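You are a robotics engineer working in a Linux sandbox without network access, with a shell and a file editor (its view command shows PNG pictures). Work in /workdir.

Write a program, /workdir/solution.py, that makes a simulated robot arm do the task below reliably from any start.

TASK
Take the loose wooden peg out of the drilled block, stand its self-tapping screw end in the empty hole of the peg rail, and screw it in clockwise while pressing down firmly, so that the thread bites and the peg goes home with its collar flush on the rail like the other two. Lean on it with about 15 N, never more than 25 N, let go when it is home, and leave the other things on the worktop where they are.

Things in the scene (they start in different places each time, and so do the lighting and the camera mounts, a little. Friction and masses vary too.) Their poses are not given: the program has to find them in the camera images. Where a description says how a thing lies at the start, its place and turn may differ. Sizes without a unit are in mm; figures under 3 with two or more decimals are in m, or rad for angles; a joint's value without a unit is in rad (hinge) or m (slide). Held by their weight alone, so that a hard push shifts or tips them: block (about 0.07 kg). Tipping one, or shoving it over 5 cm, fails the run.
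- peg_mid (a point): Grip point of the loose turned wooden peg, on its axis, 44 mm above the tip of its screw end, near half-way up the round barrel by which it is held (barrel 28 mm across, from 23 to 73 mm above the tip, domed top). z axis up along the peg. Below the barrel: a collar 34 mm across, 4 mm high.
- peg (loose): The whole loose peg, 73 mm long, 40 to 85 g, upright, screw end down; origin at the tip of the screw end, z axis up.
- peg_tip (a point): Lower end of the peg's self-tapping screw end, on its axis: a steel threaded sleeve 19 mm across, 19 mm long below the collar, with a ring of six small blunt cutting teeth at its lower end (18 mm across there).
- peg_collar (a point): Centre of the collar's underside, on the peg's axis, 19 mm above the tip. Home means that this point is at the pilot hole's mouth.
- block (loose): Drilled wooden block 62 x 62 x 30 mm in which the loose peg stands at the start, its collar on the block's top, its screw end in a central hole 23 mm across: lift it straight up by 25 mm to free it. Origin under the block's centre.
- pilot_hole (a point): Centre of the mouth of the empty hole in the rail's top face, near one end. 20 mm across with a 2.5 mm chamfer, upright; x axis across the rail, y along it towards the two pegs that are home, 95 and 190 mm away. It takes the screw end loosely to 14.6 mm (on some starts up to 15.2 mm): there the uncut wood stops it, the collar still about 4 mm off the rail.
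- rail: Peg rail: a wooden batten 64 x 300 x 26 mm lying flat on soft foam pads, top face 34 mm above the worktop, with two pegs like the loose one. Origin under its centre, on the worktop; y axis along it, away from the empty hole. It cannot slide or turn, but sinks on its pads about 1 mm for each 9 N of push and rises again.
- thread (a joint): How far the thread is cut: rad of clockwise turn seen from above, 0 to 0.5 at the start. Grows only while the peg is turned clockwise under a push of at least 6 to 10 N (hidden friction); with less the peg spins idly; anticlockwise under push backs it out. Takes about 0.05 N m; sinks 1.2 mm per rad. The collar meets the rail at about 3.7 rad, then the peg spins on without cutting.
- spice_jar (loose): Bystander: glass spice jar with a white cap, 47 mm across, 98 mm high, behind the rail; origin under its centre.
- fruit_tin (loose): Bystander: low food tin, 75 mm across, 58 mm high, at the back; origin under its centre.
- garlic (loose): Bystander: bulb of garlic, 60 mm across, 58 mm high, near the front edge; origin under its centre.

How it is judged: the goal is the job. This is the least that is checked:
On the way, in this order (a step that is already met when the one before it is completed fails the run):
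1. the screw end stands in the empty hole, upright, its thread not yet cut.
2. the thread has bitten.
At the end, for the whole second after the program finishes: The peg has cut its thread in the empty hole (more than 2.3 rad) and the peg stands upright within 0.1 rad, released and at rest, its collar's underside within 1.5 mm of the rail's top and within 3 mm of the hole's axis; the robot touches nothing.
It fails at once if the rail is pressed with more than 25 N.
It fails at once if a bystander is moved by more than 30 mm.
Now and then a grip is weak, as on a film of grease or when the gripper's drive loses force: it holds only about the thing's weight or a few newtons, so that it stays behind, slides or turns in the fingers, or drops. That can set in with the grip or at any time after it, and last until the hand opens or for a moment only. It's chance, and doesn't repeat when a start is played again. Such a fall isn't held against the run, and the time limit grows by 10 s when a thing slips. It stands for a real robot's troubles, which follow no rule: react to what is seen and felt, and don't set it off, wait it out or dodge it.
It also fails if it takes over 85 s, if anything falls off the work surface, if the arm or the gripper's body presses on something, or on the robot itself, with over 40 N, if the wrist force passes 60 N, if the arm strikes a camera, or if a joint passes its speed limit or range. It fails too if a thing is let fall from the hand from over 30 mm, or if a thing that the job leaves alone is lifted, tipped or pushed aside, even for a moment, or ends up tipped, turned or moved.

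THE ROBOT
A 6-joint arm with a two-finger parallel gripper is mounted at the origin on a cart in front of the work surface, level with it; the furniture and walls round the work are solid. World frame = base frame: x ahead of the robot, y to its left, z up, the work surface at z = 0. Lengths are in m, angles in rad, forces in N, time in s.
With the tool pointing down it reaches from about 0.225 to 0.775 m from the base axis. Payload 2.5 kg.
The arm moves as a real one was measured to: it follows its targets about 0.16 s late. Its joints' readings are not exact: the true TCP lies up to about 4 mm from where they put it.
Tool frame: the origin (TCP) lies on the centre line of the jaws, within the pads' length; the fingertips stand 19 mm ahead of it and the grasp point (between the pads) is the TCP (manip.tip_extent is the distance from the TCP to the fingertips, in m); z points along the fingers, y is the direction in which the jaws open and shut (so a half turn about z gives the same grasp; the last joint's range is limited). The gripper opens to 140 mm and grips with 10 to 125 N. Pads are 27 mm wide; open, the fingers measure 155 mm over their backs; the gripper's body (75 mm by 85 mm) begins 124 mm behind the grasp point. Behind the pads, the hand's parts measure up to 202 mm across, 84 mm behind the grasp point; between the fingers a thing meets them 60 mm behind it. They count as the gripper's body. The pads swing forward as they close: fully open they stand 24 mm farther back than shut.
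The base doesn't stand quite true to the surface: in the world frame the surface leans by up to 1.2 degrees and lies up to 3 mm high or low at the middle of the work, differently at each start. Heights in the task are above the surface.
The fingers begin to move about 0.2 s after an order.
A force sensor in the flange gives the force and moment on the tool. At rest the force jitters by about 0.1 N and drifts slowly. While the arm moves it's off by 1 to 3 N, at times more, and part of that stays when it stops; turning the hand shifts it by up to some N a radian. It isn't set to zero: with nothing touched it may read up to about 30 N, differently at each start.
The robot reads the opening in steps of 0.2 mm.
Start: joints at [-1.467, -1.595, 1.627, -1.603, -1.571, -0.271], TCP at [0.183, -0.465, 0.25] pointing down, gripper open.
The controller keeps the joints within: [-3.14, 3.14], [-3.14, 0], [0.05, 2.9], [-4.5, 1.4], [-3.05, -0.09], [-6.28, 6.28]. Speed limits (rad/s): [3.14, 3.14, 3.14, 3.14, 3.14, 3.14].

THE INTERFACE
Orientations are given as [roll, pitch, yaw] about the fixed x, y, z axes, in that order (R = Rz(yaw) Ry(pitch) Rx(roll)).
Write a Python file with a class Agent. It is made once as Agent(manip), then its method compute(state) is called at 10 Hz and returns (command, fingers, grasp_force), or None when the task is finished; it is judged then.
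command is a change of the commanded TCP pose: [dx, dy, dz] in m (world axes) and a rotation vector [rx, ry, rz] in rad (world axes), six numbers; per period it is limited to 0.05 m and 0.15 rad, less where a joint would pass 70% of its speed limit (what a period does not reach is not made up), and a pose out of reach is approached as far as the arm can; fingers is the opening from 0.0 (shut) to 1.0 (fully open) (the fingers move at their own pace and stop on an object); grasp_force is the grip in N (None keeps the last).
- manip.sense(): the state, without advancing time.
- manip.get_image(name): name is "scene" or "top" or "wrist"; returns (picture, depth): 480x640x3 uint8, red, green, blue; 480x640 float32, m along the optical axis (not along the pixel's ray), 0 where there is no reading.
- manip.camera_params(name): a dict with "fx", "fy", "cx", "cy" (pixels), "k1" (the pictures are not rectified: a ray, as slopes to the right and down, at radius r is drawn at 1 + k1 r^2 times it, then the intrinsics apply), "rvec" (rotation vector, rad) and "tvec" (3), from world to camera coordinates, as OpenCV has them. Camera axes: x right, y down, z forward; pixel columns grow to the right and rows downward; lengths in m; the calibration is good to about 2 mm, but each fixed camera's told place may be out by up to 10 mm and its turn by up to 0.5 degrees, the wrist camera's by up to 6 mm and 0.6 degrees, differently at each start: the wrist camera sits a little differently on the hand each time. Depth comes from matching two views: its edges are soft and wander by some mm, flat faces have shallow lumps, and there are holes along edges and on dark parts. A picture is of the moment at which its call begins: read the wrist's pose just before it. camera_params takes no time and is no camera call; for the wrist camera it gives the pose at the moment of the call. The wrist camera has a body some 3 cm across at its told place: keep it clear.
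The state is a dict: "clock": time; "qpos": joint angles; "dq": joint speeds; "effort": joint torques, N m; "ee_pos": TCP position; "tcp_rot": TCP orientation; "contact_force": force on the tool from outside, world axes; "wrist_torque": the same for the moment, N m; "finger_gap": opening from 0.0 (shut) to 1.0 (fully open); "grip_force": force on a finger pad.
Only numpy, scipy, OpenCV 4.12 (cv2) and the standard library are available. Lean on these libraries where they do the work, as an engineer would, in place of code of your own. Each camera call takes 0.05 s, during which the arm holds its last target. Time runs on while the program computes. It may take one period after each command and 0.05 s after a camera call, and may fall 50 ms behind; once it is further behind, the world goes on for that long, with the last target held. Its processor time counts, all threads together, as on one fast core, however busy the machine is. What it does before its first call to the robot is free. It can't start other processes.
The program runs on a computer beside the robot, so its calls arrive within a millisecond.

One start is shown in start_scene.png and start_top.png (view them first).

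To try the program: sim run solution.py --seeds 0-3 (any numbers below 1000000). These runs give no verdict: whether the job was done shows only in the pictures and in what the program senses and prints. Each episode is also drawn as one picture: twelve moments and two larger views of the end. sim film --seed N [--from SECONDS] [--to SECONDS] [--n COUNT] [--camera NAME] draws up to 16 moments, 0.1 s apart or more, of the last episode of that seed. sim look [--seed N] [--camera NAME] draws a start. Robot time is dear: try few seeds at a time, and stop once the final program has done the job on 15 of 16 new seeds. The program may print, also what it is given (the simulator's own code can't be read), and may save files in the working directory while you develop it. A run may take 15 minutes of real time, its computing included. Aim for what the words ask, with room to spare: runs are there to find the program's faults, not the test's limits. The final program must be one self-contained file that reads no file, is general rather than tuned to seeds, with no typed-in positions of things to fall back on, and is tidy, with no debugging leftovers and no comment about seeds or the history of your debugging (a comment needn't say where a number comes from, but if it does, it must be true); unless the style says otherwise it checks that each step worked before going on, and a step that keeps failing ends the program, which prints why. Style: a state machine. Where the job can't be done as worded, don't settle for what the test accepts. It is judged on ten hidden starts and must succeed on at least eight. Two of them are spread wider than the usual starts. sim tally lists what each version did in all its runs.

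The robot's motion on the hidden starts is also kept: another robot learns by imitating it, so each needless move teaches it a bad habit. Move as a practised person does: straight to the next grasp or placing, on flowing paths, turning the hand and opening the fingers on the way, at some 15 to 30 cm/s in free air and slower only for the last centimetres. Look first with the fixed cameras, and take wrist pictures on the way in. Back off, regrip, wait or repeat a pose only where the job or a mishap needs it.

View /workdir/start_scene.png

View /workdir/start_top.png

```bash
cd /workdir; ls -la; sim --help; sim run --help; sim film --help; sim look --help; sim tally; nproc; python3 -c "import cv2,scipy,numpy,sys;print(cv2.__version__,scipy.__version__,numpy.__version__,sys.version)"; python3 -c "import matplotlib"
```

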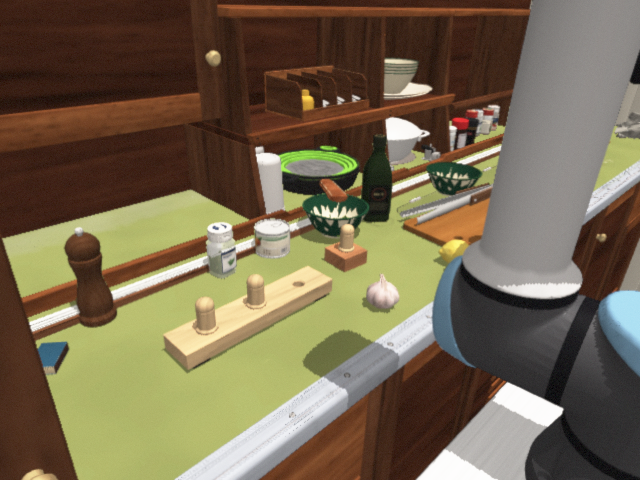

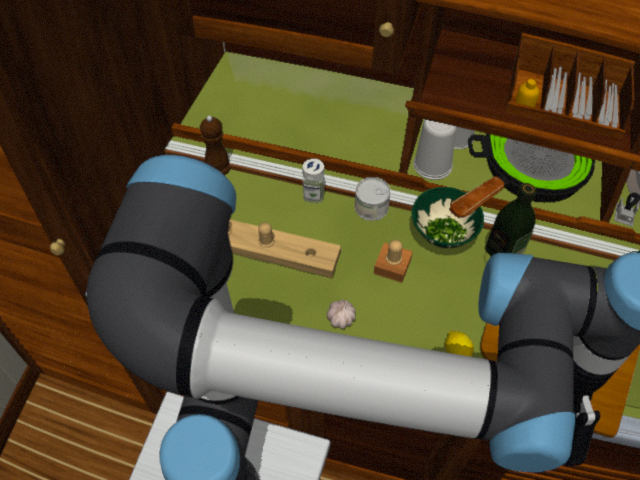

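```text
total 1012
drwxr-xr-x  3 agent agent   4096 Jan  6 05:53 .
drwxr-xr-x 23 root  root    4096 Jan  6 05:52 ..
drwxr-xr-x  2 agent agent   4096 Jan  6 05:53 pics
-rw-r--r--  1 agent agent 497661 Jan  1  1970 start_scene.png
-rw-r--r--  1 agent agent 521472 Jan  1  1970 start_top.png
usage: sim [-h] {run,look,film,tally} ...

positional arguments:
  {run,look,film,tally}

options:
  -h, --help            show this help message and exit
usage: sim run [-h] [--seeds SEEDS] [--film] program

positional arguments:
  program

options:
  -h, --help     show this help message and exit
  --seeds SEEDS
  --film
usage: sim film [-h] [--seed SEED] [--from START] [--to STOP] [--n N]
                [--camera CAMERA]

options:
  -h, --help       show this help message and exit
  --seed SEED
  --from START
  --to STOP
  --n N
  --camera CAMERA
usage: sim look [-h] [--seed SEED] [--camera CAMERA]

options:
  -h, --help       show this help message and exit
  --seed SEED
  --camera CAMERA
no runs yet
4
4.12.0 1.16.1 2.3.5 3.13.15 (main, Aug  5 2026, 12:25:43) [GCC 15.3.0]
Traceback (most recent call last):
  File "<string>", line 1, in <module>
    import matplotlib
ModuleNotFoundError: No module named 'matplotlib'
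```

```bash
cd /workdir; for s in 1 2 3; do sim look --seed $s; done; sim look --seed 1 --camera wrist;  sim look --seed 1 --camera top; ls pics
```

```text
picture: /workdir/pics/look_1.png
picture: /workdir/pics/look_2.png
picture: /workdir/pics/look_3.png
picture: /workdir/pics/look_4.png
picture: /workdir/pics/look_5.png
look_1.png
look_2.png
look_3.png
look_4.png
look_5.png
```

View /workdir/pics/look_1.png

View /workdir/pics/look_2.png

View /workdir/pics/look_3.png

View /workdir/pics/look_4.png

View /workdir/pics/look_5.png

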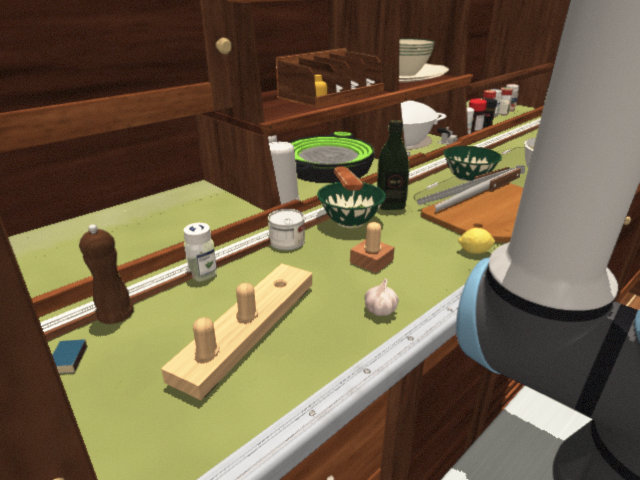

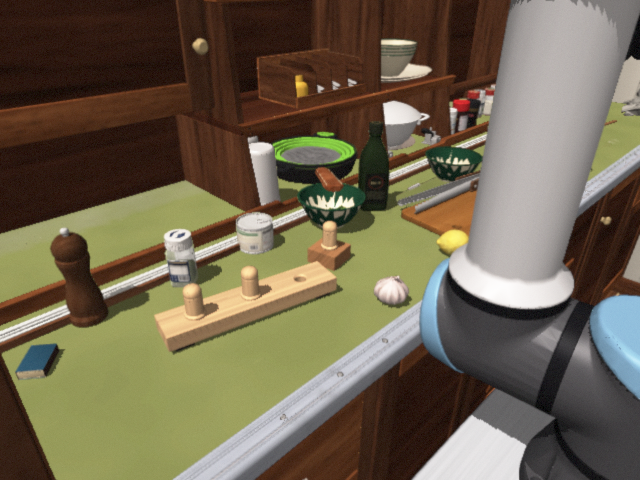

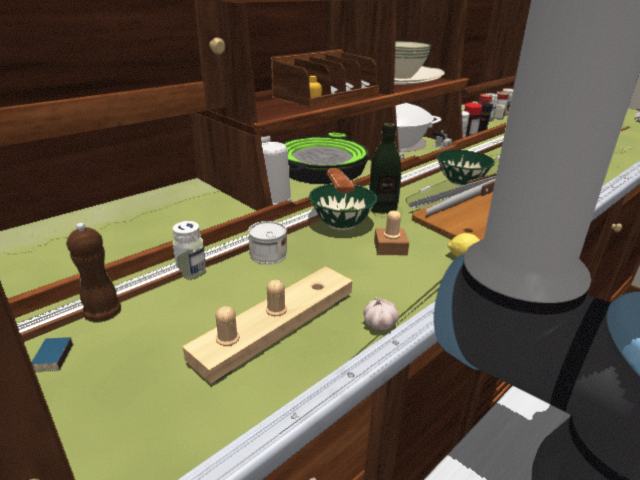

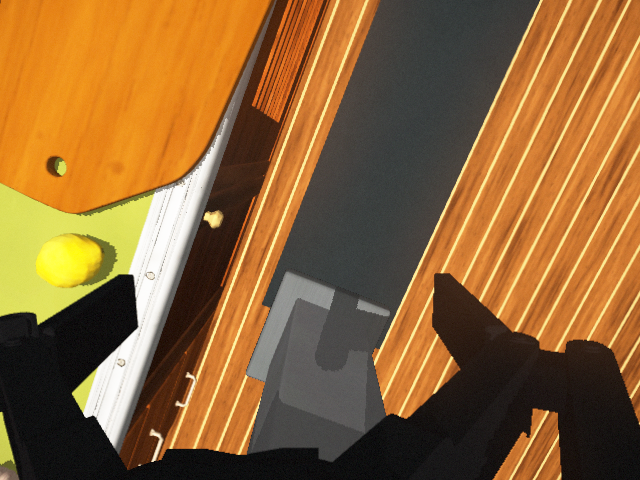

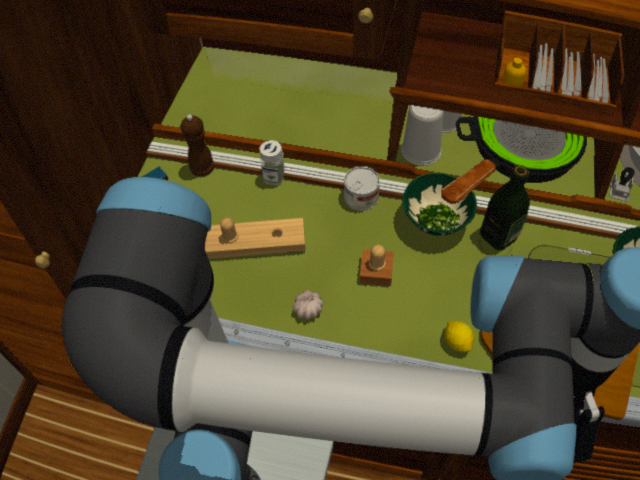

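```bash
cd /workdir; mkdir -p data dev; cat > dev/dump.py <<'E'
import numpy as np, pickle, time, os
class Agent:
    def __init__(s, manip): s.m=manip
    def compute(s, st):
        d={'state':st,'tip':s.m.tip_extent}
        for n in ('scene','top','wrist'):
            p=s.m.camera_params(n); im,de=s.m.get_image(n); d[n]=(im,de,p)
        k=len([f for f in os.listdir('/workdir/data') if f.startswith('start')])
        pickle.dump(d,open('/workdir/data/start%d.pkl'%k,'wb'))
        print(k,st,d['tip'],[d[n][2] for n in ('scene','top','wrist')], [a for a in dir(s.m) if a[0]!='_'])
        return None
E
sim run dev/dump.py --seeds 0-1; ls data
```

```text
seed 0: ran (1.45 s)
  peaks (forces smoothed over 0.04 s; joint_speed as a share of its limit): {'wrist_N': 0.02, 'joint_speed': 0.0}
  printed:
    1 {'clock': 0.0, 'qpos': array([-1.467312, -1.5945  ,  1.627212, -1.6035  , -1.5708  , -0.27132 ]), 'dq': array([ 0.00068467, -0.00048004, -0.00178494, -0.00031375, -0.00154646,
           -0.00018802]), 'effort': array([-1.49019956e-01, -2.20208011e+01, -2.37245965e+01, -2.71486765e+00,
           -9.74777853e-03,  2.11955965e-02]), 'ee_pos': array([ 0.18304292, -0.46529538,  0.25019296]), 'tcp_rot': array([ 3.14159135e+00,  9.00661524e-06, -1.19599200e+00]), 'contact_force': array([  3.31358298,   6.08649931, -10.17688379]), 'wrist_torque': array([ 0.19739809, -0.01627662,  0.0560065 ]), 'grip_force': 0.0, 'finger_gap': 0.9999428571428571} 0.019 [{'fx': 467.2552114653198, 'fy': 467.2552114653198, 'cx': 315.5982510748557, 'cy': 244.8626918386593, 'k1': 0.020663630897971835, 'rvec': array([ 0.88457235, -2.2591691 ,  1.2782665 ]), 'tvec': array([0.30587727, 0.25819294, 0.51238558])}, {'fx': 666.4948398771611, 'fy': 666.4948398771611, 'cx': 336.4637995400909, 'cy': 242.04561391068262, 'k1': -0.2357618124459005, 'rvec': array([ 2.0533881 , -1.60879447,  0.50018081]), 'tvec': array([-0.19307245,  0.46284203,  1.07366843])}, {'fx': 441.75567363176566, 'fy': 441.75567363176566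, 'cx': 317.51436435727453, 'cy': 240.66350195999027, 'k1': 0.00869516500984205, 'rvec': array([-0.57494588,  3.03370216,  0.31130699]), 'tvec': array([-0.01188967,  0.46264877,  0.56020217])}] ['MotionError', 'camera_params', 'get_image', 'sense', 'tip_extent']
seed 1: ran (1.45 s)
  peaks (forces smoothed over 0.04 s; joint_speed as a share of its limit): {'wrist_N': 0.02, 'joint_speed': 0.0}
  printed:
    0 {'clock': 0.0, 'qpos': array([-1.4673  , -1.5945  ,  1.6272  , -1.6035  , -1.5708  , -0.271296]), 'dq': array([-0.00053257,  0.00051109, -0.00121872, -0.00053128,  0.00204529,
            0.00124879]), 'effort': array([  0.43064269, -22.53581438, -23.66879012,  -2.68666957,
             0.08248408,   0.04933374]), 'ee_pos': array([ 0.18304892, -0.46529722,  0.25019886]), 'tcp_rot': array([ 3.14158813e+00, -2.55450898e-06, -1.19600400e+00]), 'contact_force': array([ 0.82841375, -6.00364727, -2.62967595]), 'wrist_torque': array([0.02676739, 0.00898931, 0.00989375]), 'grip_force': 0.0, 'finger_gap': 0.9999428571428571} 0.019 [{'fx': 467.2552114653198, 'fy': 467.2552114653198, 'cx': 315.5982510748557, 'cy': 244.8626918386593, 'k1': 0.020663630897971835, 'rvec': array([ 0.9681699 , -2.2331157 ,  1.28079404]), 'tvec': array([0.33935388, 0.27295092, 0.50411802])}, {'fx': 666.4948398771611, 'fy': 666.4948398771611, 'cx': 336.4637995400909, 'cy': 242.04561391068262, 'k1': -0.2357618124459005, 'rvec': array([ 2.06149699, -1.65345509,  0.46538301]), 'tvec': array([-0.18272284,  0.43781982,  1.08603831])}, {'fx': 441.75567363176566, 'fy': 441.75567363176566, 'cx': 317.51436435727453, 'cy': 240.66350195999027, 'k1': 0.00869516500984205, 'rvec': array([-0.57494574,  3.03370211,  0.3113067 ]), 'tvec': array([-0.01188672,  0.46264958,  0.56020062])}] ['MotionError', 'camera_params', 'get_image', 'sense', 'tip_extent']
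2 run
start0.pkl
start1.pkl
```

```bash
cd /workdir; cat > dev/geo.py <<'E'
import numpy as np, cv2, pickle
from scipy.spatial.transform import Rotation as Rot
def cloud(de,p):
    K=np.array([[p['fx'],0,p['cx']],[0,p['fy'],p['cy']],[0,0,1]])
    v,u=np.mgrid[:480,:640]
    xd=(u-p['cx'])/p['fx']; yd=(v-p['cy'])/p['fy']
    x,y=xd.copy(),yd.copy()
    for _ in range(10):
        f=1+p['k1']*(x*x+y*y); x=xd/f; y=yd/f
    P=np.stack([x*de,y*de,de],-1)
    R=Rot.from_rotvec(p['rvec']).as_matrix()
    return (P-p['tvec'])@R
def ortho(P,im,de,x0=0.2,x1=0.9,y0=-0.6,y1=0.5,res=0.001,zm=0.12,dot=1):
    m=de>0; Q=P[m]; C=im[m]
    o=np.argsort(Q[:,2]);Q=Q[o];C=C[o]
    k=Q[:,2]<0.45;Q=Q[k];C=C[k]
    H=int((x1-x0)/res);W=int((y1-y0)/res)
    r=((x1-Q[:,0])/res).astype(int);c=((y1-Q[:,1])/res).astype(int)
    k=(r>=0)&(r<H-dot)&(c>=0)&(c<W-dot)
    A=np.zeros((H,W,3),np.uint8);B=A.copy()
    col=cv2.applyColorMap(np.clip((Q[k,2]+0.01)/zm*255,0,255).astype(np.uint8)[:,None],cv2.COLORMAP_TURBO)[:,0]
    for a in range(dot+1):
      for b in range(dot+1):
        A[r[k]+a,c[k]+b]=C[k][:,::-1];B[r[k]+a,c[k]+b]=col
    return A,B
E
cat > dev/v1.py <<'E'
from geo import *
d=pickle.load(open('/workdir/data/start0.pkl','rb'))
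out=[]
for n in ('scene','top'):
    im,de,p=d[n]; P=cloud(de,p)
    R=Rot.from_rotvec(p['rvec']).as_matrix(); print(n,-R.T@p['tvec'])
    out.append(np.hstack(ortho(P,im,de,res=0.00125)))
cv2.imwrite('/workdir/pics/o.png',np.vstack(out))
p=d['wrist'][2];R=Rot.from_rotvec(p['rvec']).as_matrix(); c=-R.T@p['tvec']
Rt=Rot.from_euler('xyz',d['state']['tcp_rot']).as_matrix()
print(Rt.T@(c-d['state']['ee_pos']));print(Rt.T@R.T)
out=[]
for n in ('scene','top','wrist'):
    im,de,p=d[n]; P=cloud(de,p)
    z=cv2.applyColorMap(np.clip((P[...,2]+0.01)/0.12*255,0,255).astype(np.uint8),cv2.COLORMAP_TURBO); z[de==0]=0
    out.append(z)
    if n=='wrist': print(de[de>0].min())
cv2.imwrite('/workdir/pics/o2.png',np.hstack(out))
E
cd dev; python3 v1.py
```

View /workdir/pics/o.png

View /workdir/pics/o2.png

```text
scene [0.01934902 0.45210658 0.48890029]
top [-0.17028928 -0.24973288  1.14594419]
[ 0.06678923  0.01189614 -0.20434502]
[[-1.74136696e-04 -9.79150578e-01 -2.03135707e-01]
 [ 9.99999963e-01 -2.12878027e-04  1.68867180e-04]
 [-2.08589525e-04 -2.03135670e-01  9.79150579e-01]]
0.06743858
```

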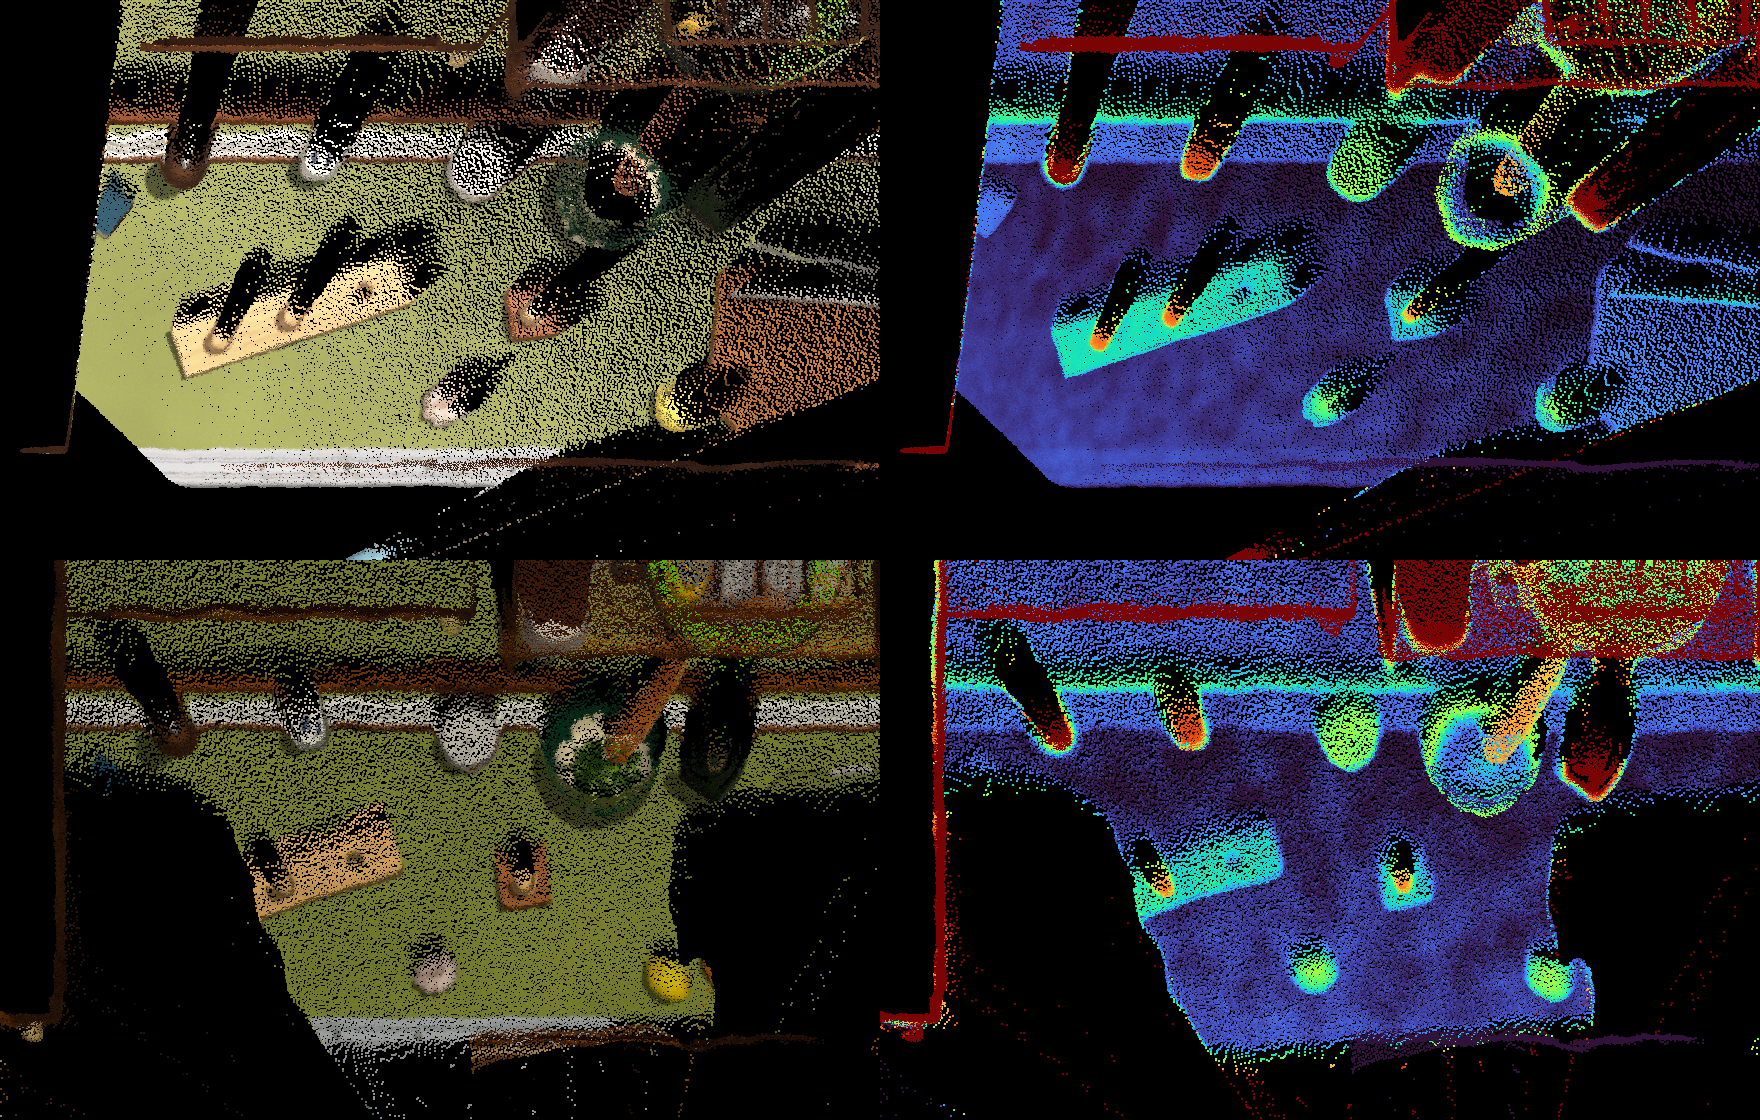

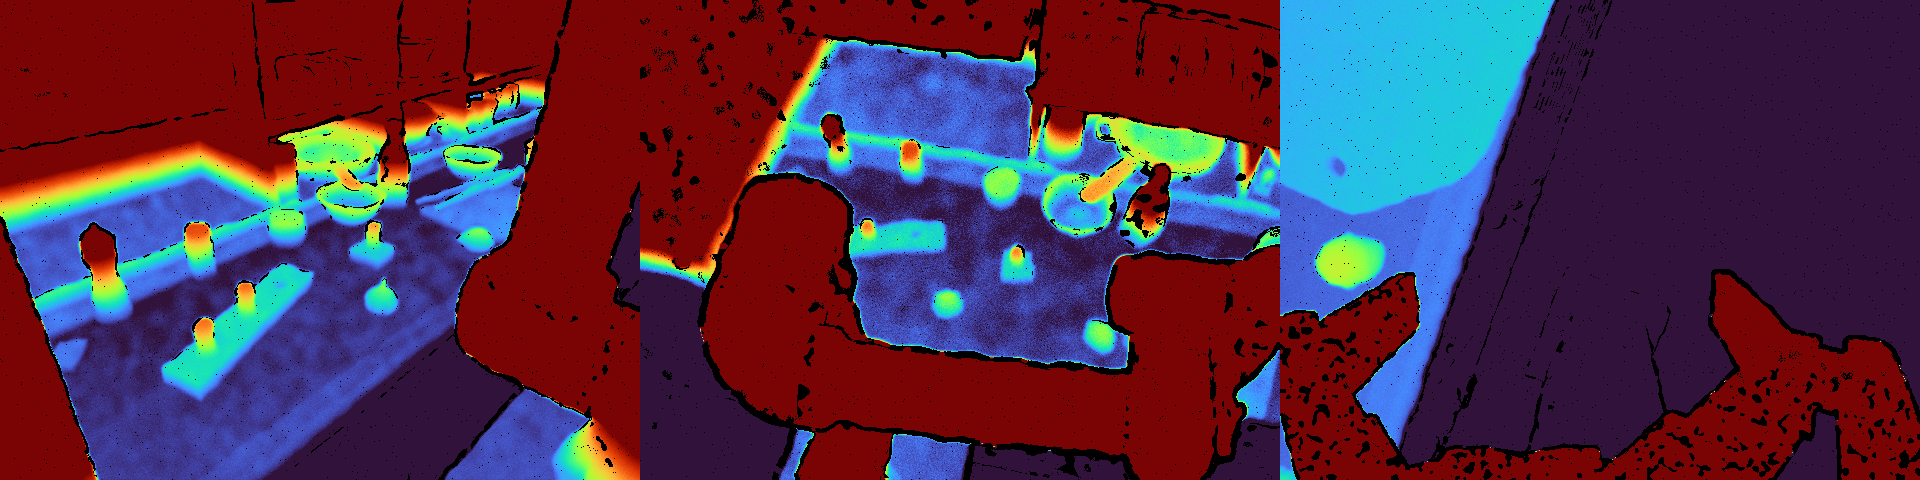

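```bash
cd /workdir; cat > dev/explore.py <<'E'
import numpy as np, cv2, pickle, os, time
from scipy.spatial.transform import Rotation as Rot
from scipy import ndimage
def cloud(de,p,step=1):
    v,u=np.mgrid[:480:step,:640:step].astype(np.float32)
    xd=(u-p['cx'])/p['fx']; yd=(v-p['cy'])/p['fy']
    r2=xd*xd+yd*yd; f=np.ones_like(r2)
    for _ in range(5): f=1+p['k1']*r2/(f*f)
    de=de[::step,::step]
    P=np.stack([xd/f*de,yd/f*de,de],-1)
    R=Rot.from_rotvec(p['rvec']).as_matrix()
    return ((P-p['tvec'])@R)[de>0]
def plane(P,c,tols):
    A=np.c_[P[:,:2],np.ones(len(P))]
    for t in tols:
        k=np.abs(A@c-P[:,2])<t
        c=np.linalg.lstsq(A[k],P[k,2],rcond=None)[0]
    return c
def pegs(P,c):
    h=P[:,2]-P[:,:2]@c[:2]-c[2]
    k=(h>0.062)&(h<0.2); Q=P[k]; hq=h[k]
    ij=((Q[:,:2]+0.9)/0.004).astype(int)
    g=np.zeros((450,450),int); np.add.at(g,tuple(ij.T),1)
    lab,n=ndimage.label(g>=2,np.ones((3,3))); L=lab[tuple(ij.T)]
    out=[]
    for i in range(1,n+1):
        m=L==i
        if m.sum()<25: continue
        top=np.percentile(hq[m],97); xy=np.median(Q[m,:2],0); 
        sp=np.percentile(np.linalg.norm(Q[m,:2]-xy,axis=1),80)
        if 0.074<top<0.098 and sp<0.02: out.append((xy,top,sp,m.sum()))
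    return out
def coarse(de,p):
    P=cloud(de,p); r=np.hypot(P[:,0],P[:,1])
    P=P[(r>0.25)&(r<0.8)&(P[:,0]>0.2)&(P[:,2]>-0.03)&(P[:,2]<0.22)]
    S=P[np.abs(P[:,2])<0.025][::10]
    c=plane(S,np.array([0,0,np.median(S[:,2])]),(0.012,0.008,0.005,0.003,0.003))
    return c,pegs(P,c)
class Agent:
    def __init__(s,m): s.m=m; s.g=None; s.log=[]; s.pics=[]; s.f=1.0
    def pic(s,n='wrist'):
        st=s.m.sense(); p=s.m.camera_params(n); im,de=s.m.get_image(n); s.pics.append((n,st,p,im,de)); return im,de,p
    def move(s,p,yaw,T,every=0):
        p0,y0=s.p.copy(),s.y; n=int(T*10)
        for i in range(1,n+1):
            u=i/n; u=u**3*(10-15*u+6*u*u)
            q=p0+(np.array(p)-p0)*u; y=y0+(yaw-y0)*u
            if every and i%every==0: s.pic()
            d=np.r_[q-s.p,0,0,y-s.y]; s.p,s.y=q,y
            yield d
    def wait(s,T): yield from s.move(s.p,s.y,T)
    def run(s):
        s.p=s.st['ee_pos'].copy(); s.y=s.st['tcp_rot'][2]
        im,de,p=s.pic('scene'); s.pic('top'); s.pic()
        c,pg=coarse(de,p); print(c,pg)
        pg=sorted([q[0] for q in pg],key=lambda a:a[1])
        peg=pg[0]+[0.005,-0.005]; hole=2*pg[1]-pg[2]+[0.005,-0.005]; z0=c@np.r_[peg,1]
        s.f=0.5
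        yield from s.move([*peg,z0+0.14],0.3,2.6,4)
        yield from s.wait(0.4)
        im,de,p=s.pic(); P=cloud(de,p)
        k=(np.linalg.norm(P[:,:2]-peg,axis=1)<0.03)&(P[:,2]<z0+0.1); P=P[k]; top=np.percentile(P[:,2],98)
        peg=P[P[:,2]>top-0.01,:2].mean(0); print(peg,top,z0)
        yield from s.move([*peg,top-0.022],0.3,1.2,4)
        yield from s.wait(0.3); s.pic()
        s.f=0
        yield from s.wait(1.2); s.pic()
        yield from s.move(s.p+[0,0,0.06],0.3,0.8,4)
        yield from s.move([*hole,s.p[2]],1.0,1.6,2)
        yield from s.wait(1.0); s.pic()
        yield from s.move(s.p,1.0-4.4,5.5,14)
        yield from s.wait(1.0); s.pic()
        yield from s.move(s.p,1.0,5.5)
        yield from s.wait(1.0)
    def compute(s,st):
        s.st=st
        if s.g is None: s.g=s.run()
        try: d=next(s.g)
        except StopIteration:
            pickle.dump((s.log,s.pics),open('/workdir/data/ex%d.pkl'%(time.time_ns()//1000%10**9),'wb')); return None
        s.log.append((st,s.p.copy(),s.y))
        return d,s.f,60
E
cd dev; python3 - <<'E'
from explore import *
for k in (0,1):
    d=pickle.load(open('/workdir/data/start%d.pkl'%k,'rb'))
    for n in ('scene','top'):
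        t=time.time();print(n,coarse(d[n][1],d[n][2]),time.time()-t)
E
```

```text
scene (array([-0.01762739,  0.0017753 ,  0.00317527]), [(array([0.46908326, 0.22966317]), np.float64(0.0876481843761257), np.float64(0.009926678917559646), np.int64(345)), (array([0.49892881, 0.14049103]), np.float64(0.08876522825025236), np.float64(0.01024158775306166), np.int64(277)), (array([ 0.50574728, -0.15831229]), np.float64(0.08218931959445955), np.float64(0.008433167418017272), np.int64(114))]) 0.2617003917694092
top (array([-0.01903983,  0.0039623 ,  0.00480742]), [(array([0.48680025, 0.14209522]), np.float64(0.08644107372857801), np.float64(0.012035171920392282), np.int64(126)), (array([ 0.49073241, -0.15356433]), np.float64(0.08609185497718591), np.float64(0.008526377369548399), np.int64(103))]) 0.1460733413696289
scene (array([-0.00770495,  0.01620676,  0.00841486]), [(array([ 0.45408502, -0.18369575]), np.float64(0.080157706752066), np.float64(0.008841296146125503), np.int64(112)), (array([0.51123778, 0.20581176]), np.float64(0.08782377472771867), np.float64(0.010015433670094066), np.int64(331)), (array([0.52301424, 0.11355064]), np.float64(0.08598301914758882), np.float64(0.009727800561001122), np.int64(248)), (array([ 0.6541541, -0.2850541]), np.float64(0.08803006792709513), np.float64(0.01878361715022909), np.int64(179))]) 0.14632654190063477
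top (array([0.00013801, 0.00803467, 0.00635639]), [(array([ 0.46989796, -0.19193086]), np.float64(0.08443210617110893), np.float64(0.011353905992037361), np.int64(152)), (array([0.5413304 , 0.10750518]), np.float64(0.08652211275165331), np.float64(0.010089487864893278), np.int64(127))]) 0.09587669372558594
```

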